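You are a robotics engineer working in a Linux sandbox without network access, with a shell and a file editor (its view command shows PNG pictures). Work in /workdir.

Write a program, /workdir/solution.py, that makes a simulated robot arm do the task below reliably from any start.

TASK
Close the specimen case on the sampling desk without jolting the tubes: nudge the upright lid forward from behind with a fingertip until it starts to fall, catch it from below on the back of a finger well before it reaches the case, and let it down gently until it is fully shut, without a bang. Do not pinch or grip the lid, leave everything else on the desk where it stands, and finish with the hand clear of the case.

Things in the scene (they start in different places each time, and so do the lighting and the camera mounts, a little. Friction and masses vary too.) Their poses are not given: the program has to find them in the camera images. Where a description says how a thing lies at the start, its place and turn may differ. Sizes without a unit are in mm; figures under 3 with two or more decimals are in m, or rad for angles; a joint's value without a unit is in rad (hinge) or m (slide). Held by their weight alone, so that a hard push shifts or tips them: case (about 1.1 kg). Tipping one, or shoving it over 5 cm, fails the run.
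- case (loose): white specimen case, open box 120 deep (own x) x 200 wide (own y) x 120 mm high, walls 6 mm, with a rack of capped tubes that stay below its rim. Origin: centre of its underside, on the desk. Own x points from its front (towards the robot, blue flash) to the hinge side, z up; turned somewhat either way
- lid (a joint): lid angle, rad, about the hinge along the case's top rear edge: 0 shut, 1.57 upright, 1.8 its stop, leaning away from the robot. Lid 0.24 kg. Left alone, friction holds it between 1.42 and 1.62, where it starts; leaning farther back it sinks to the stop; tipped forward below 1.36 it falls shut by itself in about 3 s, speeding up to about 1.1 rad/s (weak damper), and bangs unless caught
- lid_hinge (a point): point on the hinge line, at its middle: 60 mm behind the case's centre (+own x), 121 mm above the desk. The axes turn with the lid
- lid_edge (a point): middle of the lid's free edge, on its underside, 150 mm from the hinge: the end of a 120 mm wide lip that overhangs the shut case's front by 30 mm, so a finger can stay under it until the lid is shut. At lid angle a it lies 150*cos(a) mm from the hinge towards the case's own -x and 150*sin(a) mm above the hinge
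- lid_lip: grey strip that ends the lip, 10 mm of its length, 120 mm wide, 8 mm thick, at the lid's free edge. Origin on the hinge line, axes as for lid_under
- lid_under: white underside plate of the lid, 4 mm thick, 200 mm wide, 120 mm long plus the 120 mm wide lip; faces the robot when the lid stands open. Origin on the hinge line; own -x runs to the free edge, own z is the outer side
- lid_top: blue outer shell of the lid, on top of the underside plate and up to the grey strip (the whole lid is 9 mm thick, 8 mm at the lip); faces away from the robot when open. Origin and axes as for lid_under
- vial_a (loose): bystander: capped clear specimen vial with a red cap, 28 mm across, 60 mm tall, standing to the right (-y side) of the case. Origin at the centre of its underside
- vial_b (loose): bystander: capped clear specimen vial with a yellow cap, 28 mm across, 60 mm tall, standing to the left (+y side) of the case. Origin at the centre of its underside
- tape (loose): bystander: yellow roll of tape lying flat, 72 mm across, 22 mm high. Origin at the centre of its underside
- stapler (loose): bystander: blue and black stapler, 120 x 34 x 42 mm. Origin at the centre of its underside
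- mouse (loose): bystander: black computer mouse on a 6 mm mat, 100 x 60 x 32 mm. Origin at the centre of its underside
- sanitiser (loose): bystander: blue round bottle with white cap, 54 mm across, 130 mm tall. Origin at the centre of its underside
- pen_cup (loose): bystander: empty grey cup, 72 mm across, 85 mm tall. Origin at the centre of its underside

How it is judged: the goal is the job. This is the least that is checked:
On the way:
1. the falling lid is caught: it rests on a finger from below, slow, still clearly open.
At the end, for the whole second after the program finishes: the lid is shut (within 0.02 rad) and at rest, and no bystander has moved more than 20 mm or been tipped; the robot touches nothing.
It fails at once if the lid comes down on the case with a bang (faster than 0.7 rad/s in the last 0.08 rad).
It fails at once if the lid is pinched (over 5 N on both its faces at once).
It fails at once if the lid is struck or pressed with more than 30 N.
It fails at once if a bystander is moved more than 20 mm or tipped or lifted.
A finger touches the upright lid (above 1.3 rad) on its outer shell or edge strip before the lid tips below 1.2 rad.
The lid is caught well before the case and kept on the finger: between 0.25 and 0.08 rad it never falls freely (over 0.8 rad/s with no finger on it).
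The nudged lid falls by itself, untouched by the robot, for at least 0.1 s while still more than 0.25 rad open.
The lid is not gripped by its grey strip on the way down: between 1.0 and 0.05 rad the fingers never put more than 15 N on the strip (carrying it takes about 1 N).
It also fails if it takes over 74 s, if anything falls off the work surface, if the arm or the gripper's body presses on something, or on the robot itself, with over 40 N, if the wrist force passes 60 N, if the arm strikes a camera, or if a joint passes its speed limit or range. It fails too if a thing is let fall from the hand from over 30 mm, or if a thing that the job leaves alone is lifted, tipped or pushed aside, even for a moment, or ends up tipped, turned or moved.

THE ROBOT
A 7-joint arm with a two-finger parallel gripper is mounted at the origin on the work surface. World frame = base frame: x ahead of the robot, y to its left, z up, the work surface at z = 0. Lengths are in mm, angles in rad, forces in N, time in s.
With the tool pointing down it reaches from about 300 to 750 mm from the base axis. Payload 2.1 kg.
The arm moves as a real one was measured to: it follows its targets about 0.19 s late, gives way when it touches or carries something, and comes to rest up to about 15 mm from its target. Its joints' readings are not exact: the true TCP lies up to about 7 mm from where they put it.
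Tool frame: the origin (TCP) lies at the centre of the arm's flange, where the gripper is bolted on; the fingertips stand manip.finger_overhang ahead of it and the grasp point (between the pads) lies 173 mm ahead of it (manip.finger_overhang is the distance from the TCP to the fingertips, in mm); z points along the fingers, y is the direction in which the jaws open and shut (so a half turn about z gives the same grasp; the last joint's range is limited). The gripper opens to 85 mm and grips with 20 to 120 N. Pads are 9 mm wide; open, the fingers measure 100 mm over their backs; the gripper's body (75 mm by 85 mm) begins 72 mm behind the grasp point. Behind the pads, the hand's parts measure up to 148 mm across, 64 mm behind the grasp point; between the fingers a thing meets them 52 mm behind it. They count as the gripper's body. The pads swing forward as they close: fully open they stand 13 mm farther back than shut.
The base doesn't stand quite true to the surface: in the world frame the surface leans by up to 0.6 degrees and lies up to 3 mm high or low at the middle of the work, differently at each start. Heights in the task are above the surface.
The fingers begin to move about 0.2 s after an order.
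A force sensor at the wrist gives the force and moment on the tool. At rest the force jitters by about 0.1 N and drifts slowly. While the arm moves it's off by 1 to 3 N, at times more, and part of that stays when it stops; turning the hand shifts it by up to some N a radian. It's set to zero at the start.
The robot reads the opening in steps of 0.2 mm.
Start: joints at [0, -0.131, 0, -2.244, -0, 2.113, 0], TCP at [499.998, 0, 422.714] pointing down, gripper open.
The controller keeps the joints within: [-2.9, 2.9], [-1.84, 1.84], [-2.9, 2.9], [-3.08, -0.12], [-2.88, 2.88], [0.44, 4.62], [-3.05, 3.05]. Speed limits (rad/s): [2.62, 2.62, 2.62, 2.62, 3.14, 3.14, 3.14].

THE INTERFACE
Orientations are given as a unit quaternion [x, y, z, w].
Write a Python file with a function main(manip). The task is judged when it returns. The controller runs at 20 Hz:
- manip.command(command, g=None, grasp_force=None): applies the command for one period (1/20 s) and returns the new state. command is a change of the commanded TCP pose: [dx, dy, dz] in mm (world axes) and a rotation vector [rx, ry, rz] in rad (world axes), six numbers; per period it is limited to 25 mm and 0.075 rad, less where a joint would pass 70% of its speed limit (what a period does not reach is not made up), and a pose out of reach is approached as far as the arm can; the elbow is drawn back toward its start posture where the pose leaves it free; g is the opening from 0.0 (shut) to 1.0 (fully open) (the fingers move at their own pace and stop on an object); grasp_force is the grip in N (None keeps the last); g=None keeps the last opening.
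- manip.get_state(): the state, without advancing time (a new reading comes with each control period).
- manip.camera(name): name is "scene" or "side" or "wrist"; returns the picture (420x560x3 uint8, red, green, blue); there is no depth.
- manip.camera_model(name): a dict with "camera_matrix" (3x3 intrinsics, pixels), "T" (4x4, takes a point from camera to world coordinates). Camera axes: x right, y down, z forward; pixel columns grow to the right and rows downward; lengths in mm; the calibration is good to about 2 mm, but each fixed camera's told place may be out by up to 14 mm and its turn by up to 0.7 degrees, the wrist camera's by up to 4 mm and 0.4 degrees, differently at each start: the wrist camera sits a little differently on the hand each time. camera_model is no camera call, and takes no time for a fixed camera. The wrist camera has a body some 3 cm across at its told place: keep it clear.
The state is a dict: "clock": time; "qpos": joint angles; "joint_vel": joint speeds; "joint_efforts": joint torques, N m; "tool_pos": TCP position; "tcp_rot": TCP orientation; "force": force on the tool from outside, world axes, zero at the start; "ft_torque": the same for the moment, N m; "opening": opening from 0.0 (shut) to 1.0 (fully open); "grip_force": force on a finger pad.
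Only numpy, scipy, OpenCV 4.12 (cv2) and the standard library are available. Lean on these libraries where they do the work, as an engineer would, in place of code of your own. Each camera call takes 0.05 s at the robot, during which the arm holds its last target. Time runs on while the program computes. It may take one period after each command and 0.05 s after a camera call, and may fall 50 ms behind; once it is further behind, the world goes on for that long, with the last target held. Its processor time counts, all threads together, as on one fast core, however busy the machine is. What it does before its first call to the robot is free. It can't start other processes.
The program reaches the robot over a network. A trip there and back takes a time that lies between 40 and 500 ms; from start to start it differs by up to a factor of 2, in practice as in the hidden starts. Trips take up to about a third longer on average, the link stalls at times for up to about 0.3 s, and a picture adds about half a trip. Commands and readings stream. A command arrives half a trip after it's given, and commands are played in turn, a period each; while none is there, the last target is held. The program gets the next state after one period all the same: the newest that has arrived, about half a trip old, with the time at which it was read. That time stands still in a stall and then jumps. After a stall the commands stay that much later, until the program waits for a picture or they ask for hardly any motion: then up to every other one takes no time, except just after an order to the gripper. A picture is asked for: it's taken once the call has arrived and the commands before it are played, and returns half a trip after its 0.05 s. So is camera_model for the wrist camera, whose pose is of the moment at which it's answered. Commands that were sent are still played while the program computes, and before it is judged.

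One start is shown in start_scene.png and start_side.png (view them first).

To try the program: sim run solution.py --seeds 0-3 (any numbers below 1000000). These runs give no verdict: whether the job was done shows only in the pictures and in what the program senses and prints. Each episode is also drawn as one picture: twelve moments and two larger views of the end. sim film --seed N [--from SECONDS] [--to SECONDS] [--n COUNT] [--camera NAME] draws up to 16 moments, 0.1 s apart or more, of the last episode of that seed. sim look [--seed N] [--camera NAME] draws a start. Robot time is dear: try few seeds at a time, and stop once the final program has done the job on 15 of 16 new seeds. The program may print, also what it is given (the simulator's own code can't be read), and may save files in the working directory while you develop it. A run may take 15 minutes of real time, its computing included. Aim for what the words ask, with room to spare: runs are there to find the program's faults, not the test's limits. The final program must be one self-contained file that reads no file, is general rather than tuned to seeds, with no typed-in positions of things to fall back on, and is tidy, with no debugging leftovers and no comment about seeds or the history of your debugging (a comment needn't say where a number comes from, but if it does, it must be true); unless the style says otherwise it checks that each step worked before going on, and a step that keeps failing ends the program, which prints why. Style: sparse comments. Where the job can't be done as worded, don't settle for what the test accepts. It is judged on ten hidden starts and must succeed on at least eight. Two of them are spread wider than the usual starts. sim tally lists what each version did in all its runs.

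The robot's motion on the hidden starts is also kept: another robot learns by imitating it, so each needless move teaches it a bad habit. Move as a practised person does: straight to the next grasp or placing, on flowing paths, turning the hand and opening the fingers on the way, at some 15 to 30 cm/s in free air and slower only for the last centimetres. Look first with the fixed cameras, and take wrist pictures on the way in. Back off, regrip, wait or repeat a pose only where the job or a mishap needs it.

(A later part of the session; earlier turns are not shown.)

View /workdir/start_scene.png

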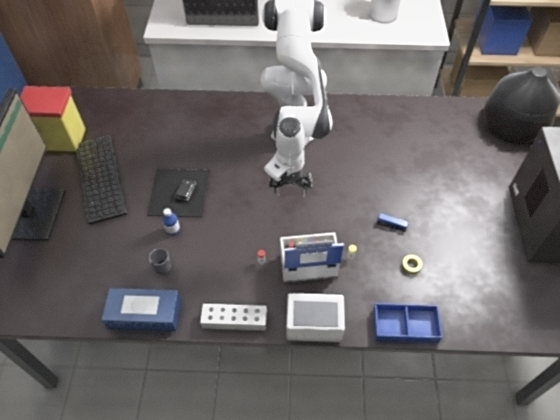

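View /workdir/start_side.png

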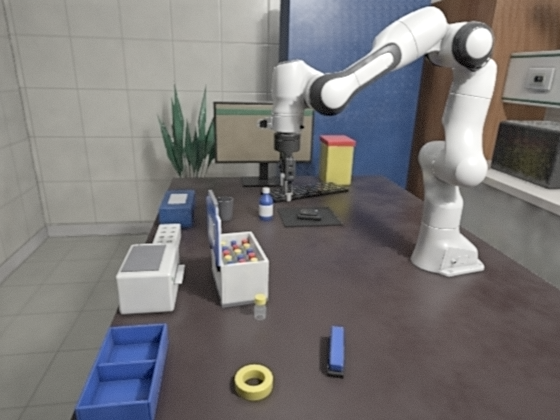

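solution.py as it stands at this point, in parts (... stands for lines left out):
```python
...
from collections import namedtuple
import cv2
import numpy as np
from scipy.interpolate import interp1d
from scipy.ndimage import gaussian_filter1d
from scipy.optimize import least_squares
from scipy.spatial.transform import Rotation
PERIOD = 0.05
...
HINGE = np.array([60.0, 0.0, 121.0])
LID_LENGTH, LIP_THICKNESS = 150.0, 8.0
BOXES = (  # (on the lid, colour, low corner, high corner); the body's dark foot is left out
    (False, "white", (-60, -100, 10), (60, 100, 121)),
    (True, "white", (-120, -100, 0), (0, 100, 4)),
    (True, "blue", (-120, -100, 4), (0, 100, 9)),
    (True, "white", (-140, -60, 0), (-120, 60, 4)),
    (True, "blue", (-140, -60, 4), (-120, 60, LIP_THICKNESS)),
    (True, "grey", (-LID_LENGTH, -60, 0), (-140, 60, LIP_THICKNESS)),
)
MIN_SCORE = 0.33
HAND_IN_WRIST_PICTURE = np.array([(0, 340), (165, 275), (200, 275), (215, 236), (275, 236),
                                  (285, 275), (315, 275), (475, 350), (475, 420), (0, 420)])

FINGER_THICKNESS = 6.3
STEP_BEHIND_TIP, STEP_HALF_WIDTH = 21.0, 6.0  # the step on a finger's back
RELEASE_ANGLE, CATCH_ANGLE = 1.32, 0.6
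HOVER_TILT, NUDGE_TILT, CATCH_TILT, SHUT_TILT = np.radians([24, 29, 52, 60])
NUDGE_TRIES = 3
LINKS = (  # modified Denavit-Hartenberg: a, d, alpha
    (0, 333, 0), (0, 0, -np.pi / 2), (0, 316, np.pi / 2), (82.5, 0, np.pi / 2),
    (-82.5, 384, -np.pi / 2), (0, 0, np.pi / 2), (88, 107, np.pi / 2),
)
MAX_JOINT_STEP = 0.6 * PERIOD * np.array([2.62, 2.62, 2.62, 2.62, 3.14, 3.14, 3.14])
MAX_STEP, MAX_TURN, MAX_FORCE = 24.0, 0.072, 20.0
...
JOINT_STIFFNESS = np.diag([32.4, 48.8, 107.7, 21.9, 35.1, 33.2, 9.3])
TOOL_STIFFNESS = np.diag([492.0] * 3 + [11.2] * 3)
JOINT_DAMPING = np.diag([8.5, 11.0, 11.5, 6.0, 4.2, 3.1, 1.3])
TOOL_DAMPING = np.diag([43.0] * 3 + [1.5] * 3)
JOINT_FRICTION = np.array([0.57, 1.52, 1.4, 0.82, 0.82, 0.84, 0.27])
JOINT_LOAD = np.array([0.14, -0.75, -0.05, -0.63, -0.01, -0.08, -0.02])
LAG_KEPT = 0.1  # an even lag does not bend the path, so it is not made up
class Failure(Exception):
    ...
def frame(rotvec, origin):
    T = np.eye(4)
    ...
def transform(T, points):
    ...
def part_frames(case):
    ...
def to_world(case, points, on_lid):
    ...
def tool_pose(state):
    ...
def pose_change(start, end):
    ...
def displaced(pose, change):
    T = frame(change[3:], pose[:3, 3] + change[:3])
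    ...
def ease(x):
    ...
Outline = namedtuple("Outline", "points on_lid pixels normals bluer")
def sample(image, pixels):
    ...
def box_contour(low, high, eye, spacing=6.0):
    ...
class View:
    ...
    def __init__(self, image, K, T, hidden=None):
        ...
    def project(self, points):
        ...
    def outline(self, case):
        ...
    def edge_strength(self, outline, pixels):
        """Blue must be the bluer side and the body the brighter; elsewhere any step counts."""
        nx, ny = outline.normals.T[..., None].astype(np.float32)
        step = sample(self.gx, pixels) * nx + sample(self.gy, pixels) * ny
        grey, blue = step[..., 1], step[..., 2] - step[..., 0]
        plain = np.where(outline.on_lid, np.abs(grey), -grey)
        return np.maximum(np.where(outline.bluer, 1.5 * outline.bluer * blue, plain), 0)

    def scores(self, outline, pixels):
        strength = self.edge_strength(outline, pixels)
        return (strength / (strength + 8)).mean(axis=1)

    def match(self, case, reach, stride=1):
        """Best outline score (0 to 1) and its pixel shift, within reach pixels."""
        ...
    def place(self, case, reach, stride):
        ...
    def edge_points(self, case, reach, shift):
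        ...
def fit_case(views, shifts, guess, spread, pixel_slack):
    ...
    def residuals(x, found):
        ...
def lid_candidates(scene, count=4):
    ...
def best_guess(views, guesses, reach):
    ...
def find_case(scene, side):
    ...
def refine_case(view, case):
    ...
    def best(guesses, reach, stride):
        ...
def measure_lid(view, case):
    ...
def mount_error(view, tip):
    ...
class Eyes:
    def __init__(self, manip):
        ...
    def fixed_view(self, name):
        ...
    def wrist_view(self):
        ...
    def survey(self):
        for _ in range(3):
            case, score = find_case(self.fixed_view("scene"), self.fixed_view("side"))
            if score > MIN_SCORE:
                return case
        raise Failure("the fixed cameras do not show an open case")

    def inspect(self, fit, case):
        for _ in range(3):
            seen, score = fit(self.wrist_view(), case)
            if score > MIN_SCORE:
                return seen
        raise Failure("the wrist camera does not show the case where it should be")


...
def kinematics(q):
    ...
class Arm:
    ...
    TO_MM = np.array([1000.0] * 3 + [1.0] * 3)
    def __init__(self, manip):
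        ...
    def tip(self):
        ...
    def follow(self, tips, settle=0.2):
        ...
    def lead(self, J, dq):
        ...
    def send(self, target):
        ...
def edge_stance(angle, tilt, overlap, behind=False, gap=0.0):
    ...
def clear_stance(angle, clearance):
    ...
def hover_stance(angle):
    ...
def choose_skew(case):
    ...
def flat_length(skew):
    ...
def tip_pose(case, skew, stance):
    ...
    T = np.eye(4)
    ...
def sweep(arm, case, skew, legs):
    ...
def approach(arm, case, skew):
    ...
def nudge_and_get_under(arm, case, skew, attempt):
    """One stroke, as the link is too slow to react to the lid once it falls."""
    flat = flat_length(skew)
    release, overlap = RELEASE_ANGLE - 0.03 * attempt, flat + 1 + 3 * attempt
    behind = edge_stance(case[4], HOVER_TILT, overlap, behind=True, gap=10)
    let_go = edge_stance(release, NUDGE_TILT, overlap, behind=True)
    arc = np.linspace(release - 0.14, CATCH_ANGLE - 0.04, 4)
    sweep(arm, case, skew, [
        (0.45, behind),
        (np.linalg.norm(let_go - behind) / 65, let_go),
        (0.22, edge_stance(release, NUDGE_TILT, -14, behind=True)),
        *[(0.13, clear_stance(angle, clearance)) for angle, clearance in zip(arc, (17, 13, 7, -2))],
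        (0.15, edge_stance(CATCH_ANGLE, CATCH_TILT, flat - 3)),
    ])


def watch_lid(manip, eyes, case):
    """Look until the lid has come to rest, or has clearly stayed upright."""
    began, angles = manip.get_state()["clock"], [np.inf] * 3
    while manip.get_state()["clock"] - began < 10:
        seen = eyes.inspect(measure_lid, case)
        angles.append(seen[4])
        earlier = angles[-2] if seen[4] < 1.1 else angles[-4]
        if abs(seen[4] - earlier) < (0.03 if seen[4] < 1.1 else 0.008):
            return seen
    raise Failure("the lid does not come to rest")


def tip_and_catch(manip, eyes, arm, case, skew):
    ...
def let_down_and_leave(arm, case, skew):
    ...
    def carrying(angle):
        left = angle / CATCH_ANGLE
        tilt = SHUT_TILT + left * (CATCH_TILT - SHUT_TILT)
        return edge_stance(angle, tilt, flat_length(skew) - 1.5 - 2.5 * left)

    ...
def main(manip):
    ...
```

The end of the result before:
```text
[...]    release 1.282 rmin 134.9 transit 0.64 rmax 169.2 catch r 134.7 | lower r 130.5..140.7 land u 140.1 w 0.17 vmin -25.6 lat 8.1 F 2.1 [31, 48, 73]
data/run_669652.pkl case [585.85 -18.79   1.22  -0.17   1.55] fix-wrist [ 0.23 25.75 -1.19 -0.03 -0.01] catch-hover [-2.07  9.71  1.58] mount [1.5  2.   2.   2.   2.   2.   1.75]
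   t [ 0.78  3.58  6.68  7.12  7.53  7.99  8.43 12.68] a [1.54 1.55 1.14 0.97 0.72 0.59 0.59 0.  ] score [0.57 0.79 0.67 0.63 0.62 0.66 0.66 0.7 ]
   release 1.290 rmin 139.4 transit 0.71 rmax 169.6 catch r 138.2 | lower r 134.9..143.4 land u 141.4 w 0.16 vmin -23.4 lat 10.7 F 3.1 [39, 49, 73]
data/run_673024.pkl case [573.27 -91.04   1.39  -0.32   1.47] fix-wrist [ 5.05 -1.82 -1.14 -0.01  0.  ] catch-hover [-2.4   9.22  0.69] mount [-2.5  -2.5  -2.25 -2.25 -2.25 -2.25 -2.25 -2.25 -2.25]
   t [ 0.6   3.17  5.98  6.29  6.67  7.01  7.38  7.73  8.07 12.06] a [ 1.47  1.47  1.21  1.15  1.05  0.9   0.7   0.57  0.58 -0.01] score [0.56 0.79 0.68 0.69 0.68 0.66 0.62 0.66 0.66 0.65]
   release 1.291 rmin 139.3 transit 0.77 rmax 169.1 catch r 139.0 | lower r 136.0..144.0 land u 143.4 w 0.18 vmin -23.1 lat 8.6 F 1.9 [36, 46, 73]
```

```bash
cd /workdir; cat > ov.py <<'E'
from solution import *
import sys,pickle,glob,os
np.set_printoptions(precision=1,suppress=True,linewidth=220)
for f in sorted(glob.glob('data/run_*'),key=os.path.getmtime)[-int(sys.argv[1]):]:
    L=pickle.load(open(f,'rb'));k=[i for i,e in enumerate(L) if e[0]=='fit'];c=L[k[-2]][1][0];sk=choose_skew(L[k[0]][1][0]);R=[]
    A=np.arange(.8,-.1,-.002);E=np.c_[60-150*np.cos(A),0*A,121+150*np.sin(A)]
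    for e in L[k[-2]:]:
        if e[0]!='cmd': continue
        T=np.linalg.inv(part_frames(c)[0])@tool_pose(e[2])@frame((0,0,0),(0,0,191.4));d=E-T[:3,3];n=T[:3,1]*np.sign(T[2,1]);z=T[:3,2]*(1,0,1);z/=np.linalg.norm(z)
        i=np.argmin(abs(d@n-6.3));R.append((e[2]['clock'],A[i],-d[i]@z))
        if A[i]<-.06: break
    R=np.array(R);g=np.array([.56,.5,.45,.4,.35,.3,.25,.2,.15,.1,.05,0,-.04]);I=lambda k:np.interp(-g,-R[:,1],R[:,k]);w=-np.diff(g)/np.diff(I(0))
    print(f[9:15],'skew %.2f flat %.1f'%(sk,flat_length(sk)),I(2),'wmax %.2f wland %.2f'%(w.max(),w[-3:].max()))
E
python3 ov.py 9; sim film --seed 10 --from 4.6 --to 12.4 --n 16 --camera side
```

```text
658057 skew -0.56 flat 14.6 [11.7 11.8 11.7 11.9 12.  12.1 12.2 12.2 11.9 11.5 11.2 11.3 12.7] wmax 0.38 wland 0.18
651910 skew -0.55 flat 14.7 [14.  12.9 12.2 12.2 12.3 12.3 12.4 12.4 12.3 11.9 11.4 11.5 13. ] wmax 0.38 wland 0.17
657993 skew -0.50 flat 15.5 [12.3 12.6 12.7 12.9 13.1 13.1 13.3 13.3 13.1 12.7 12.2 13.1 13.7] wmax 0.38 wland 0.18
643672 skew -0.66 flat 12.9 [ 9.8  9.8  9.8 10.  10.1 10.3 10.4 10.5 10.3 10.1  9.8 11.8 11.3] wmax 0.37 wland 0.17
680285 skew 0.43 flat 16.5 [14.3 14.2 14.  14.1 14.2 14.1 14.2 14.1 13.9 13.4 12.8 13.  13.7] wmax 0.41 wland 0.17
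650247 skew 0.30 flat 18.3 [19.2 17.1 15.6 14.9 15.  14.9 14.9 14.8 14.5 14.4 14.3 14.3 15.9] wmax 0.41 wland 0.18
666852 skew -0.23 flat 19.1 [20.6 17.9 16.6 16.1 16.1 16.  15.9 15.9 15.8 15.5 15.2 15.2 16.2] wmax 0.38 wland 0.18
669652 skew -0.51 flat 15.4 [16.  14.4 13.2 12.8 12.9 12.8 12.8 12.8 12.6 12.1 11.9 11.9 13.8] wmax 0.39 wland 0.18
673024 skew -0.54 flat 15.0 [14.8 13.8 12.8 12.5 12.5 12.5 12.4 12.4 12.  11.5 11.4 11.3 12.8] wmax 0.38 wland 0.18
picture: /workdir/pics/part_0_10.png
```

View /workdir/pics/part_0_10.png

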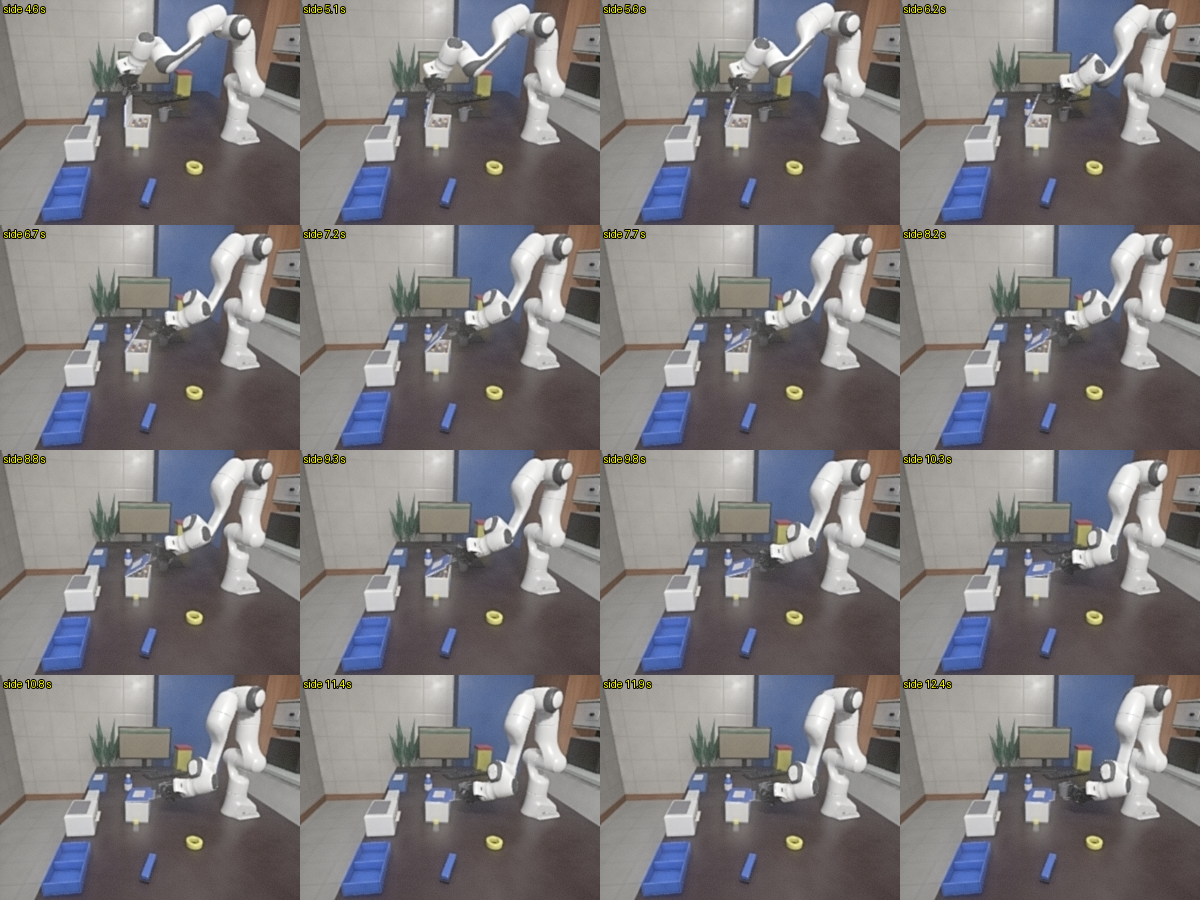

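```bash
cd /workdir; python3 - <<'E'
s=open('solution.py').read()
def rep(a,b):
    global s
    assert a in s,a
    s=s.replace(a,b)
def between(a,b,new):
    global s
    i=s.index(a);j=s.index(b,i);s=s[:i]+new+s[j:]
rep('1.32, 0.6','1.29, 0.6')
rep('CATCH_TILT, flat - 3)','CATCH_TILT, flat - 4)')
between('        left = angle / CATCH','    below =','''        tilt = np.interp(angle, (0, CATCH_ANGLE), (SHUT_TILT, CATCH_TILT))
        return edge_stance(angle, tilt, flat_length(skew) - np.interp(angle, (0, 0.3), (1, 5)))

''')
rep('"""Blue must be the bluer side and the body the brighter; elsewhere any step counts."""','"""The shell should be the bluer side and the body the brighter, except in glare."""')
between('        plain = np.where','    def scores','''        plain = np.where(outline.on_lid, np.abs(grey), -grey)
        expected = np.where(outline.bluer, 1.5 * outline.bluer * blue, plain)
        return np.maximum(expected, 0.2 * np.abs(grey))

''')
between('        earlier = angles','    raise Failure("the lid does not come','''        # Near upright a falling lid only creeps, so it needs a longer, closer look.
        earlier, tolerance = (angles[-2], 0.08) if seen[4] < 0.8 else (angles[-5], 0.01)
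        if abs(seen[4] - earlier) < tolerance:
            return seen
''')
rep('[np.inf] * 3','[np.inf] * 4')
rep('MIN_SCORE = 0.33','MIN_FIXED_SCORE, MIN_WRIST_SCORE = 0.4, 0.33')
rep('''"side"))
            if score > MIN_SCORE''','''"side"))
            if score > MIN_FIXED_SCORE''')
rep('score > MIN_SCORE','score > MIN_WRIST_SCORE')
open('solution.py','w').write(s)
E
OMP_NUM_THREADS=1 python3 stress.py
sed 's/RELEASE_ANGLE - 0.03 \* attempt,/RELEASE_ANGLE - 0.03 * attempt + (0.17 if attempt == 0 else 0),/' solution.py | cat - logwrap.py > dev.py; sim run dev.py --seeds 6-6; python3 an.py 1
```

View /workdir/an0.png

```bash
cd /workdir; cat solution.py
```

```text

667270 bad 1 max [6.68 1.79 5.62 0.   0.05] 0.17s | a 0.56 0.59 rival 0.48 at 0.68 | a -0.00 0.59 rival 0.42 at 0.12 fixed [ 4.74  8.61  0.13  0.   -0.02] 0.62
677109 bad 0 max [0.58 2.11 5.82 0.   0.02] 0.19s | a 0.60 0.50 rival 0.46 at 0.72 | a 0.05 0.38 rival 0.32 at 0.20 fixed [-1.22 12.88 -2.36 -0.01 -0.  ] 0.66
658585 bad 0 max [1.16 1.88 5.39 0.   0.02] 0.19s | a 0.59 0.64 rival 0.49 at 0.72 | a -0.00 0.58 rival 0.48 at 0.16 fixed [ 1.77 25.18 -1.91 -0.03 -0.01] 0.58
658057 bad 0 max [0.7  2.16 5.56 0.   0.02] 0.18s | a 0.55 0.64 rival 0.50 at 0.68 | a -0.00 0.60 rival 0.37 at 0.12 fixed [ 0.37  3.25 -1.56 -0.03 -0.01] 0.67
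651910 bad 0 max [1.17 2.21 5.91 0.   0.02] 0.18s | a 0.56 0.62 rival 0.46 at 0.68 | a 0.00 0.53 rival 0.47 at 0.16 fixed [-6.91 15.53 -1.42 -0.03 -0.01] 0.57
657993 bad 0 max [1.07 2.25 5.7  0.   0.02] 0.20s | a 0.63 0.56 rival 0.46 at 0.52 | a 0.00 0.61 rival 0.44 at 0.16 fixed [-2.32 17.63 -1.78 -0.03 -0.03] 0.60
643672 bad 0 max [0.07 3.66 6.78 0.   0.02] 0.18s | a 0.56 0.58 rival 0.48 at 0.68 | a 0.00 0.57 rival 0.39 at 0.12 fixed [-6.83 21.03 -1.88 -0.01 -0.03] 0.63
680285 bad 0 max [2.01 0.58 5.63 0.   0.02] 0.17s | a 0.56 0.55 rival 0.42 at 0.44 | a -0.00 0.51 rival 0.40 at 0.08 fixed [-0.63 -2.95  0.23  0.01  0.  ] 0.57
650247 bad 0 max [1.98 0.3  6.32 0.   0.02] 0.17s | a 0.57 0.44 rival 0.42 at 0.68 | a 0.00 0.45 rival 0.33 at 0.28 fixed [ 3.06 22.15 -0.37 -0.01  0.01] 0.61
666852 bad 3 max [ 2.59  2.08 10.19  0.01  0.03] 0.22s | a 0.58 0.54 rival 0.46 at 0.72 | a -0.02 0.53 rival 0.42 at 0.16 fixed [ 9.89 11.3  -3.18 -0.03 -0.01] 0.54
669652 bad 0 max [1.04 2.12 5.33 0.   0.02] 0.18s | a 0.59 0.60 rival 0.50 at 0.72 | a 0.01 0.61 rival 0.46 at 0.16 fixed [ 0.39 25.73 -1.18 -0.03 -0.01] 0.60
673024 bad 0 max [1.11 1.45 4.97 0.   0.01] 0.18s | a 0.58 0.56 rival 0.51 at 0.68 | a -0.01 0.61 rival 0.45 at 0.16 fixed [ 5.11 -2.15 -1.15 -0.01  0.  ] 0.59
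seed 6: ran (21.06 s, 1.93 s of it while the program computed)
  peaks (forces smoothed over 0.04 s; joint_speed as a share of its limit): {'wrist_N': 2.4, 'joint_speed': 0.62}
  printed:
    The lid stayed up at 1.42 rad.
    Caught the lid at 0.57 rad.
    The lid is shut.
    data/run_657993.pkl
seed 6 drawn, picture: /workdir/pics/film_24_6.png
1 run
data/run_657993.pkl case [620.4   60.19   1.54  -0.06   1.65] fix-wrist [-2.3  17.95 -1.29 -0.03 -0.03] catch-hover [-1.21 11.71  4.01] mount [-1.75 -1.5  -1.5  -1.5  -1.5  -1.5  -1.5  -1.75 -1.25 -1.25 -1.25 -1.25 -1.5 ]
   t [ 0.82  3.73  6.67  7.13  7.58  8.07  8.48  8.95 11.06 13.78 14.28 14.93 15.36 19.56] a [1.61 1.65 1.41 1.42 1.42 1.42 1.42 1.42 1.38 0.95 0.65 0.56 0.57 0.  ] score [0.6  0.79 0.68 0.68 0.68 0.68 0.68 0.68 0.81 0.7  0.67 0.67 0.66 0.72]
   release 1.223 rmin 134.1 transit 0.74 rmax 169.6 catch r 139.4 | lower r 138.9..144.1 land u 142.3 w 0.18 vmin -24.0 lat 5.3 F 2.8 [41, 48, 32, 44, 73]
```

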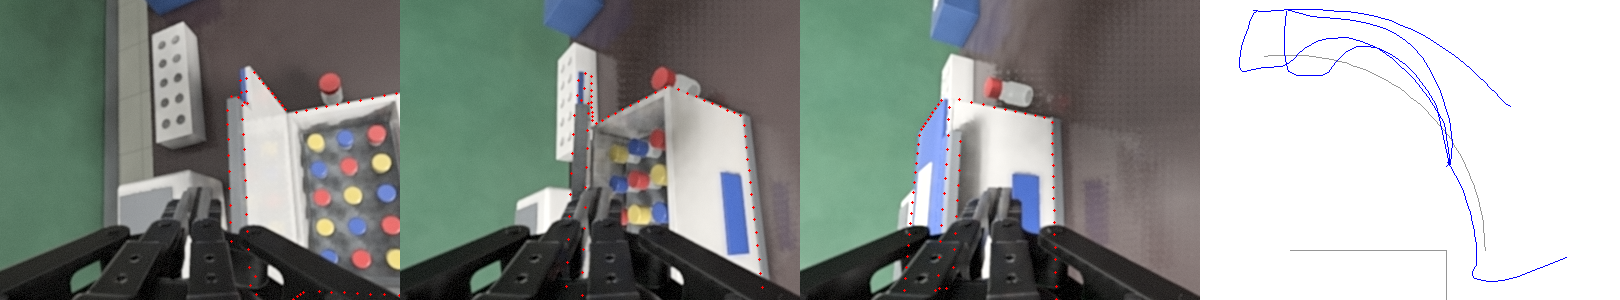

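```text
"""Close the specimen case: nudge the lid, catch it on the back of a finger, let it down."""
from collections import namedtuple

import cv2
import numpy as np
from scipy.interpolate import interp1d
from scipy.ndimage import gaussian_filter1d
from scipy.optimize import least_squares
from scipy.spatial.transform import Rotation

PERIOD = 0.05

# A case estimate is the vector [x, y, z, yaw, lid angle].
HINGE = np.array([60.0, 0.0, 121.0])
LID_LENGTH, LIP_THICKNESS = 150.0, 8.0
BOXES = (  # (on the lid, colour, low corner, high corner); the body's dark foot is left out
    (False, "white", (-60, -100, 10), (60, 100, 121)),
    (True, "white", (-120, -100, 0), (0, 100, 4)),
    (True, "blue", (-120, -100, 4), (0, 100, 9)),
    (True, "white", (-140, -60, 0), (-120, 60, 4)),
    (True, "blue", (-140, -60, 4), (-120, 60, LIP_THICKNESS)),
    (True, "grey", (-LID_LENGTH, -60, 0), (-140, 60, LIP_THICKNESS)),
)
MIN_FIXED_SCORE, MIN_WRIST_SCORE = 0.4, 0.33
HAND_IN_WRIST_PICTURE = np.array([(0, 340), (165, 275), (200, 275), (215, 236), (275, 236),
                                  (285, 275), (315, 275), (475, 350), (475, 420), (0, 420)])

FINGER_THICKNESS = 6.3
STEP_BEHIND_TIP, STEP_HALF_WIDTH = 21.0, 6.0  # the step on a finger's back
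RELEASE_ANGLE, CATCH_ANGLE = 1.29, 0.6
HOVER_TILT, NUDGE_TILT, CATCH_TILT, SHUT_TILT = np.radians([24, 29, 52, 60])
NUDGE_TRIES = 3

LINKS = (  # modified Denavit-Hartenberg: a, d, alpha
    (0, 333, 0), (0, 0, -np.pi / 2), (0, 316, np.pi / 2), (82.5, 0, np.pi / 2),
    (-82.5, 384, -np.pi / 2), (0, 0, np.pi / 2), (88, 107, np.pi / 2),
)
MAX_JOINT_STEP = 0.6 * PERIOD * np.array([2.62, 2.62, 2.62, 2.62, 3.14, 3.14, 3.14])
MAX_STEP, MAX_TURN, MAX_FORCE = 24.0, 0.072, 20.0

# Servo model in SI units, fitted to logged motion.
JOINT_STIFFNESS = np.diag([32.4, 48.8, 107.7, 21.9, 35.1, 33.2, 9.3])
TOOL_STIFFNESS = np.diag([492.0] * 3 + [11.2] * 3)
JOINT_DAMPING = np.diag([8.5, 11.0, 11.5, 6.0, 4.2, 3.1, 1.3])
TOOL_DAMPING = np.diag([43.0] * 3 + [1.5] * 3)
JOINT_FRICTION = np.array([0.57, 1.52, 1.4, 0.82, 0.82, 0.84, 0.27])
JOINT_LOAD = np.array([0.14, -0.75, -0.05, -0.63, -0.01, -0.08, -0.02])
LAG_KEPT = 0.1  # an even lag does not bend the path, so it is not made up


class Failure(Exception):
    pass


# ---------------------------------------------------------------- geometry

def frame(rotvec, origin):
    T = np.eye(4)
    T[:3, :3] = cv2.Rodrigues(np.array(rotvec, float))[0]
    T[:3, 3] = origin
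    return T


def transform(T, points):
    return points @ T[:3, :3].T + T[:3, 3]


def part_frames(case):
    body = frame((0, 0, case[3]), case[:3])
    return body, body @ frame((0, case[4], 0), HINGE)


def to_world(case, points, on_lid):
    body, lid = part_frames(case)
    return np.where(on_lid[:, None], transform(lid, points), transform(body, points))


def tool_pose(state):
    return frame(Rotation.from_quat(state["tcp_rot"]).as_rotvec(), state["tool_pos"])


def pose_change(start, end):
    turn = Rotation.from_matrix(end[:3, :3] @ start[:3, :3].T).as_rotvec()
    return np.r_[end[:3, 3] - start[:3, 3], turn]


def displaced(pose, change):
    T = frame(change[3:], pose[:3, 3] + change[:3])
    T[:3, :3] = T[:3, :3] @ pose[:3, :3]
    return T


def ease(x):
    x = np.clip(x, 0, 1)
    return x * x * (3 - 2 * x)


# ---------------------------------------------------------------- vision

# bluer is +1 where the blue shell lies outside a border, -1 where inside, otherwise 0.
Outline = namedtuple("Outline", "points on_lid pixels normals bluer")


def sample(image, pixels):
    return cv2.remap(image, pixels.astype(np.float32), None, cv2.INTER_LINEAR)


def box_contour(low, high, eye, spacing=6.0):
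    """Points, directions and outward vectors of a box's outline as seen from eye."""
    bounds = np.array([low, high], float)
    facing = np.array([eye < bounds[0], eye > bounds[1]])
    rows = []
    for along, i, j in ((0, 1, 2), (1, 2, 0), (2, 0, 1)):
        steps = np.arange(low[along] + spacing / 2 + 1, high[along] - 2, spacing)
        for a, b in np.ndindex(2, 2):
            if facing[a, i] != facing[b, j]:
                row = np.zeros((3, len(steps), 3))
                row[0, :, along], row[0, :, i], row[0, :, j] = steps, bounds[a, i], bounds[b, j]
                row[1, :, along] = 1
                row[2, :, i], row[2, :, j] = 2 * a - 1, 2 * b - 1
                rows.append(row)
    return np.concatenate(rows, axis=1)


class View:
    """A picture with its camera, and the means to match the case's outline to it."""

    def __init__(self, image, K, T, hidden=None):
        self.image, self.K, self.T = image.astype(np.float32), np.asarray(K), np.asarray(T)
        self.usable = np.ones(image.shape[:2], np.float32)
        if hidden is not None:
            self.usable[hidden] = 0
        smooth = cv2.GaussianBlur(self.image, (0, 0), 0.7)
        self.gx = cv2.Sobel(smooth, -1, 1, 0, scale=1 / 8)
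        self.gy = cv2.Sobel(smooth, -1, 0, 1, scale=1 / 8)

    def project(self, points):
        p = (points - self.T[:3, 3]) @ self.T[:3, :3] @ self.K.T
        return p[..., :2] / np.maximum(p[..., 2:], 1.0)

    def outline(self, case):
        """The case's visible colour borders, with outward normals in the picture."""
        frames = part_frames(case)
        inverses = [np.linalg.inv(T) for T in frames]
        eyes = [transform(T, self.T[:3, 3]) for T in inverses]
        parts = []
        for on_lid, colour, low, high in BOXES:
            p, along, out = box_contour(low, high, eyes[on_lid])
            parts.append((p, np.full(len(p), on_lid), np.full(len(p), colour),
                          *transform(frames[on_lid], np.array([p, p + along, p + 0.5 * out]))))
        local, lid, colours, world, ahead, outside = map(np.concatenate, zip(*parts))
        pixels = self.project(world)
        normals = (self.project(ahead) - pixels)[:, ::-1] * (1, -1)
        sign = np.sign(np.sum(normals * (self.project(outside) - pixels), axis=1))
        normals *= (sign / (np.linalg.norm(normals, axis=1) + 1e-9))[:, None]
        nearest, beyond = np.full(len(world), np.inf), np.full_like(colours, "")
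        for on_lid, colour, low, high in BOXES:
            rays = transform(inverses[on_lid], outside) - eyes[on_lid]
            t = (np.array([low, high])[:, None] - eyes[on_lid]) / (rays + 1e-9)
            entry = t.min(axis=0).max(axis=1)
            hit = entry < np.minimum(t.max(axis=0).min(axis=1), nearest)
            nearest[hit], beyond[hit] = entry[hit], colour
        keep = (nearest > 0.99) & (beyond != colours) & (sample(self.usable, pixels[None])[0] > 0.99)
        bluer = (beyond == "blue").astype(int) - (colours == "blue")
        return Outline(*(column[keep] for column in (local, lid, pixels, normals, bluer)))

    def edge_strength(self, outline, pixels):
        """The shell should be the bluer side and the body the brighter, except in glare."""
        nx, ny = outline.normals.T[..., None].astype(np.float32)
        step = sample(self.gx, pixels) * nx + sample(self.gy, pixels) * ny
        grey, blue = step[..., 1], step[..., 2] - step[..., 0]
        plain = np.where(outline.on_lid, np.abs(grey), -grey)
        expected = np.where(outline.bluer, 1.5 * outline.bluer * blue, plain)
        return np.maximum(expected, 0.2 * np.abs(grey))

    def scores(self, outline, pixels):
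        strength = self.edge_strength(outline, pixels)
        return (strength / (strength + 8)).mean(axis=1)

    def match(self, case, reach, stride=1):
        """Best outline score (0 to 1) and its pixel shift, within reach pixels."""
        outline = self.outline(case)
        if len(outline.points) < 20:
            return 0.0, np.zeros(2)
        shifts = np.mgrid[-reach:reach + 1:stride, -reach:reach + 1:stride].reshape(2, -1).T
        scores = self.scores(outline, outline.pixels + shifts[:, None])
        return scores.max(), shifts[scores.argmax()]

    def place(self, case, reach, stride):
        """Best outline score and its estimate, with the case slid up to reach mm on the desk."""
        outline = self.outline(case)
        if len(outline.points) < 20:
            return 0.0, case
        slides = np.mgrid[-reach:reach + 1:stride, -reach:reach + 1:stride, 0:1].reshape(3, -1).T
        world = to_world(case, outline.points, outline.on_lid)
        scores = self.scores(outline, self.project(world + slides[:, None]))
        return scores.max(), case + np.r_[slides[scores.argmax()], 0, 0]

    def edge_points(self, case, reach, shift):
        """The outline, with each pixel moved to the strongest edge along its normal."""
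        outline = self.outline(case)
        if len(outline.points) == 0:
            return outline
        steps = np.arange(-reach, reach + 0.1, 0.25)
        probes = outline.pixels + shift + steps[:, None, None] * outline.normals
        strength = self.edge_strength(outline, probes)
        best = strength.argmax(axis=0)
        ok = (strength.max(axis=0) > 4) & (best > 0) & (best < len(steps) - 1)
        found = outline._replace(pixels=probes[best, np.arange(len(best))])
        return Outline(*(column[ok] for column in found))


def fit_case(views, shifts, guess, spread, pixel_slack):
    """Fit the outline to the pictures, each of which may be off by about pixel_slack."""
    prior = np.r_[guess, np.zeros(2 * len(views))]
    sigma = np.r_[spread, np.full(2 * len(views), pixel_slack)]

    def residuals(x, found):
        errors = [(x - prior) / sigma]
        for view, shift, edges in zip(views, x[5:].reshape(-1, 2), found):
            miss = view.project(to_world(x, edges.points, edges.on_lid)) + shift - edges.pixels
            errors.append(0.4 * np.arcsinh(np.sum(miss * edges.normals, axis=1)))
        return np.concatenate(errors)

    x = np.r_[guess, np.ravel(shifts)]
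    for reach in (6, 4, 2):
        found = [v.edge_points(x, reach, s) for v, s in zip(views, x[5:].reshape(-1, 2))]
        x = least_squares(residuals, x, args=(found,), x_scale=sigma, ftol=1e-3, max_nfev=15).x
    score = np.mean([v.match(x, int(np.abs(x[5:]).max()) + 1)[0] for v in views])
    return x[:5], score


def lid_candidates(scene, count=4):
    """Places within reach that look bluest at the height of the upright lid's middle."""
    red, green, blue = cv2.split(scene.image)
    blueness = np.clip((blue - np.maximum(red, green)) / (blue + 20), 0, 0.25)
    grid = np.mgrid[350:850:5, -400:400:5, 0:1].transpose(1, 2, 3, 0)[:, :, 0] + (0, 0, HINGE[2] + 70)
    votes = sample(cv2.GaussianBlur(blueness, (0, 0), 18, sigmaY=10), scene.project(grid))
    for _ in range(count):
        spot = grid[np.unravel_index(votes.argmax(), votes.shape)]
        votes[np.linalg.norm(grid - spot, axis=2) < 45] = -1
        yield spot


def best_guess(views, guesses, reach):
    matches = [tuple(zip(*(view.match(guess, reach, 2) for view in views))) for guess in guesses]
    best = np.argmax([sum(scores) for scores, _ in matches])
    return matches[best][1], guesses[best]


def find_case(scene, side):
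    guesses = [np.array([x - HINGE[0] * np.cos(yaw), y - HINGE[0] * np.sin(yaw), 0, yaw, 1.52])
               for x, y, _ in lid_candidates(scene) for yaw in np.arange(-0.9, 0.91, 0.1)]
    views = (scene, side)
    return fit_case(views, *best_guess(views, guesses, 12), (30, 30, 1, 0.2, 0.1), 2.0)


def refine_case(view, case):
    """Coarse to fine, from above; this view says little about height, which the desk sets."""
    def best(guesses, reach, stride):
        return max((view.place(g, reach, stride) for g in guesses), key=lambda found: found[0])[1]

    case = best([case + (0, 0, 0, 0, angle) for angle in np.arange(-0.12, 0.13, 0.03)], 45, 3)
    case = best([case + (0, 0, 0, yaw, angle) for yaw in (-0.03, 0, 0.03)
                 for angle in np.arange(-0.08, 0.09, 0.02)], 9, 1.5)
    return fit_case([view], (0, 0), case, (8, 8, 3, 0.04, 0.1), 0.3)


def measure_lid(view, case):
    guesses = [np.r_[case[:4], angle] for angle in np.arange(0, 1.81, 0.04)]
    return fit_case([view], *best_guess([view], guesses, 12), (3, 6, 3, 0.01, 0.1), 0.3)


def mount_error(view, tip):
    """The wrist camera's offset along the jaws, from the dark seam between the shut pads."""
    across = np.arange(-8, 8.1, 0.25)
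    points = np.array([[(-4.5, y, z) for y in across] for z in range(-32, -13)])
    profile = sample(view.image, view.project(transform(tip, points))).mean(axis=(0, 2))
    profile = np.log(gaussian_filter1d(profile, 2) + 10)
    flank = 11
    depth = np.minimum(profile[:-2 * flank], profile[2 * flank:]) - profile[flank:-flank]
    return across[flank + depth.argmax()] if depth.max() > 0.05 else 0.0


class Eyes:
    def __init__(self, manip):
        self.manip = manip
        model = manip.camera_model("wrist")
        self.K = model["camera_matrix"]
        self.mount = np.linalg.inv(tool_pose(manip.get_state())) @ model["T"]
        self.mount_errors = []

    def fixed_view(self, name):
        model = self.manip.camera_model(name)
        return View(self.manip.camera(name), model["camera_matrix"], model["T"])

    def wrist_view(self):
        image = self.manip.camera("wrist")
        tool = tool_pose(self.manip.get_state())
        hand = cv2.fillPoly(np.zeros(image.shape[:2], np.uint8), [HAND_IN_WRIST_PICTURE], 1) > 0
        view = View(image, self.K, tool @ self.mount, hand)
        tip = tool @ frame((0, 0, 0), (0, 0, self.manip.finger_overhang))
        self.mount_errors.append(mount_error(view, tip))
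        view.T[:3, 3] -= np.median(self.mount_errors) * tool[:3, 1]
        return view

    def survey(self):
        for _ in range(3):
            case, score = find_case(self.fixed_view("scene"), self.fixed_view("side"))
            if score > MIN_FIXED_SCORE:
                return case
        raise Failure("the fixed cameras do not show an open case")

    def inspect(self, fit, case):
        for _ in range(3):
            seen, score = fit(self.wrist_view(), case)
            if score > MIN_WRIST_SCORE:
                return seen
        raise Failure("the wrist camera does not show the case where it should be")


# ---------------------------------------------------------------- arm

def kinematics(q):
    """Flange pose and Jacobian (m, rad)."""
    T, joints = np.eye(4), []
    for (a, d, alpha), angle in zip(LINKS, q):
        T = T @ frame((alpha, 0, 0), (a, 0, 0)) @ frame((0, 0, angle), (0, 0, d))
        joints.append(T)
    axes, origins = np.array(joints)[:, :3, 2], np.array(joints)[:, :3, 3]
    return T, np.vstack([np.cross(axes, T[:3, 3] - origins).T / 1000, axes.T])


class Arm:
    """Streams fingertip paths, leading the targets by what friction and damping hold back."""

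    TO_MM = np.array([1000.0] * 3 + [1.0] * 3)

    def __init__(self, manip):
        self.manip = manip
        self.finger = frame((0, 0, 0), (0, 0, manip.finger_overhang))
        self.target = tool_pose(manip.get_state())
        self.slip = np.zeros(7)

    def tip(self):
        return tool_pose(self.manip.get_state()) @ self.finger

    def follow(self, tips, settle=0.2):
        poses = np.array(tips) @ np.linalg.inv(self.finger)
        q = np.array(self.manip.get_state()["qpos"])
        leads, inverses = [], []
        for pose in poses:
            reached, J = kinematics(q)
            inverses.append(np.linalg.pinv(J, rcond=0.01) / self.TO_MM)
            dq = inverses[-1] @ pose_change(reached, pose)
            q = q + dq
            leads.append(self.lead(J, dq))
        leads = gaussian_filter1d(leads, 1.5, axis=0, mode="nearest")
        carried = pose_change(poses[0], self.target) - leads[0]
        leads += np.outer(1 - ease(np.arange(len(poses)) / 8), carried)
        targets = [self.target, *map(displaced, poses, leads)]
        changes = np.array(list(map(pose_change, targets, targets[1:])))
        joint_steps = np.einsum("nij,nj->ni", inverses, changes)
        # Slow down where the controller would clip a step, as clipped motion is lost.
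        periods = np.c_[np.ones(len(changes)), np.abs(joint_steps) / MAX_JOINT_STEP,
                        np.linalg.norm(changes[:, :3], axis=1) / MAX_STEP,
                        np.linalg.norm(changes[:, 3:], axis=1) / MAX_TURN].max(axis=1)
        due = np.r_[0, np.cumsum(periods)]
        for done in np.interp(np.arange(1, due[-1] + settle / PERIOD), due, range(len(due))):
            i = min(int(done), len(changes) - 1)
            self.send(displaced(targets[i], (done - i) * changes[i]))

    def lead(self, J, dq):
        self.slip = np.clip(self.slip + dq / 0.003, -1, 1)
        speed = dq / PERIOD
        stiffness = JOINT_STIFFNESS + J.T @ TOOL_STIFFNESS @ J
        damping = JOINT_DAMPING + J.T @ TOOL_DAMPING @ J
        torque = damping @ speed + JOINT_FRICTION * self.slip + JOINT_LOAD
        return J @ (np.linalg.solve(stiffness, torque) - LAG_KEPT * speed) * self.TO_MM

    def send(self, target):
        state = self.manip.command(pose_change(self.target, target), g=0.0, grasp_force=20)
        self.target = target
        if np.linalg.norm(state["force"]) > MAX_FORCE:
            raise Failure("the hand ran into something")


# ---------------------------------------------------------------- paths
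# A stance is [forward, up, tilt], in the plane in which the lid swings: the fingertip's place
# from the hinge, and the fingers' lean from straight down towards the case's rear.

def edge_stance(angle, tilt, overlap, behind=False, gap=0.0):
    """The fingertip overlap mm past the lid's edge, under the lid or behind it."""
    edge = LID_LENGTH * np.array([np.cos(angle), np.sin(angle)])
    pointing = np.array([-np.sin(tilt), -np.cos(tilt)])
    aside = (FINGER_THICKNESS + gap) * np.array([np.cos(tilt), -np.sin(tilt)])
    if behind:
        aside = LIP_THICKNESS * np.array([-np.sin(angle), np.cos(angle)]) - aside
    return np.r_[edge + aside + overlap * pointing, tilt]


def clear_stance(angle, clearance):
    """Outside the circle that the lid's edge sweeps."""
    tilt = np.interp(angle, (CATCH_ANGLE, RELEASE_ANGLE), (CATCH_TILT - 0.08, NUDGE_TILT))
    return np.r_[(LID_LENGTH + clearance) * np.array([np.cos(angle), np.sin(angle)]), tilt]


def hover_stance(angle):
    return edge_stance(angle, HOVER_TILT, -28, behind=True, gap=20)


def choose_skew(case):
    """Lean the hand along the hinge, so that the wrist stays bent, off its singularity."""
    turn = case[3] - np.arctan2(case[1], case[0])
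    return np.copysign(max(0.68 - 0.8 * abs(turn), 0.1), turn)


def flat_length(skew):
    """The overlap at which the lid's edge would meet the step, off which it could drop."""
    return STEP_BEHIND_TIP * np.cos(skew) - STEP_HALF_WIDTH * abs(np.sin(skew))


def tip_pose(case, skew, stance):
    forward, up, tilt = stance
    z = np.array([np.sin(tilt) * np.cos(skew), np.sin(skew), -np.cos(tilt) * np.cos(skew)])
    y = -np.sign(skew) * np.array([np.cos(tilt), 0, np.sin(tilt)])
    T = np.eye(4)
    T[:3] = np.c_[np.cross(y, z), y, z, HINGE + (-forward, 0, up)]
    return part_frames(case)[0] @ T


def sweep(arm, case, skew, legs):
    """Flow from where the hand is through (seconds, stance) legs, rounding the corners."""
    start = arm.tip()
    local = np.linalg.inv(part_frames(case)[0]) @ start
    here = (HINGE[0] - local[0, 3], local[2, 3] - HINGE[2], np.arctan2(local[0, 2], -local[2, 2]))
    durations, stances = zip((0, here), (0.1, here), *legs, (0.15, legs[-1][1]))
    times = np.cumsum(durations)
    ticks = np.arange(0, times[-1] - 1e-6, PERIOD)
    path = gaussian_filter1d(interp1d(times, stances, axis=0)(ticks), 1.2, axis=0, mode="nearest")
    tips = [tip_pose(case, skew, stance) for stance in path]
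    offset = pose_change(tips[0], start)
    arm.follow([displaced(tip, offset * (1 - ease(t / 0.7))) for tip, t in zip(tips, ticks)])


# ---------------------------------------------------------------- the job

def approach(arm, case, skew):
    """Rise over the lid's edge, shutting the fingers and turning the hand on the way."""
    start, goal = arm.tip(), tip_pose(case, skew, hover_stance(case[4]))
    change = pose_change(start, goal)
    seconds = max(np.linalg.norm(change[:3]) / 200, np.linalg.norm(change[3:]) / 0.85, 1.2)
    arm.follow([displaced(start, change * (k, k, 1 - (1 - k) ** 3, k, k, k))
                for k in ease(np.linspace(0, 1, round(seconds / PERIOD)))], settle=0.3)


def nudge_and_get_under(arm, case, skew, attempt):
    """One stroke, as the link is too slow to react to the lid once it falls."""
    flat = flat_length(skew)
    release, overlap = RELEASE_ANGLE - 0.03 * attempt, flat + 1 + 3 * attempt
    behind = edge_stance(case[4], HOVER_TILT, overlap, behind=True, gap=10)
    let_go = edge_stance(release, NUDGE_TILT, overlap, behind=True)
    arc = np.linspace(release - 0.14, CATCH_ANGLE - 0.04, 4)
    sweep(arm, case, skew, [
        (0.45, behind),
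        (np.linalg.norm(let_go - behind) / 65, let_go),
        (0.22, edge_stance(release, NUDGE_TILT, -14, behind=True)),
        *[(0.13, clear_stance(angle, clearance)) for angle, clearance in zip(arc, (17, 13, 7, -2))],
        (0.15, edge_stance(CATCH_ANGLE, CATCH_TILT, flat - 4)),
    ])


def watch_lid(manip, eyes, case):
    """Look until the lid has come to rest, or has clearly stayed upright."""
    began, angles = manip.get_state()["clock"], [np.inf] * 4
    while manip.get_state()["clock"] - began < 10:
        seen = eyes.inspect(measure_lid, case)
        angles.append(seen[4])
        # Near upright a falling lid only creeps, so it needs a longer, closer look.
        earlier, tolerance = (angles[-2], 0.08) if seen[4] < 0.8 else (angles[-5], 0.01)
        if abs(seen[4] - earlier) < tolerance:
            return seen
    raise Failure("the lid does not come to rest")


def tip_and_catch(manip, eyes, arm, case, skew):
    for attempt in range(NUDGE_TRIES):
        if attempt:
            arc = [(0.2, clear_stance(angle, 28)) for angle in np.linspace(0.8, case[4], 4)]
            sweep(arm, case, skew, [*arc, (0.3, hover_stance(case[4]))])
        case = eyes.inspect(refine_case, case)
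        if manip.get_state()["opening"] > 0.05:
            raise Failure("the fingers did not shut")
        nudge_and_get_under(arm, case, skew, attempt)
        case = watch_lid(manip, eyes, case)
        if abs(case[4] - CATCH_ANGLE) < 0.25:
            return case
        if case[4] < 1.25:
            raise Failure(f"the lid stopped at {case[4]:.2f} rad, not on the finger")
        print(f"The lid stayed up at {case[4]:.2f} rad.")
    raise Failure("the lid does not start to fall")


def let_down_and_leave(arm, case, skew):
    """Carry the edge down, slowest as it lands, and sink clear of the lip before leaving."""
    def carrying(angle):
        tilt = np.interp(angle, (0, CATCH_ANGLE), (SHUT_TILT, CATCH_TILT))
        return edge_stance(angle, tilt, flat_length(skew) - np.interp(angle, (0, 0.3), (1, 5)))

    below = carrying(0) - (0, 12, 0)
    sweep(arm, case, skew, [
        (0.4, carrying(0.45)), (0.4, carrying(0.3)), (0.5, carrying(0.15)), (0.85, carrying(0)),
        (0.45, below), (0.25, below + (22, 0, 0)), (0.35, below + (70, 15, 0)),
    ])


def main(manip):
    try:
        eyes, arm = Eyes(manip), Arm(manip)
        case = eyes.survey()
        skew = choose_skew(case)
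        approach(arm, case, skew)
        case = tip_and_catch(manip, eyes, arm, case, skew)
        print(f"Caught the lid at {case[4]:.2f} rad.")
        let_down_and_leave(arm, case, skew)
        angle = eyes.inspect(measure_lid, case)[4]
        if angle > 0.08:
            raise Failure(f"the lid is still {angle:.2f} rad open")
        print("The lid is shut.")
    except Failure as failure:
        print(f"Stopped: {failure}.")
```

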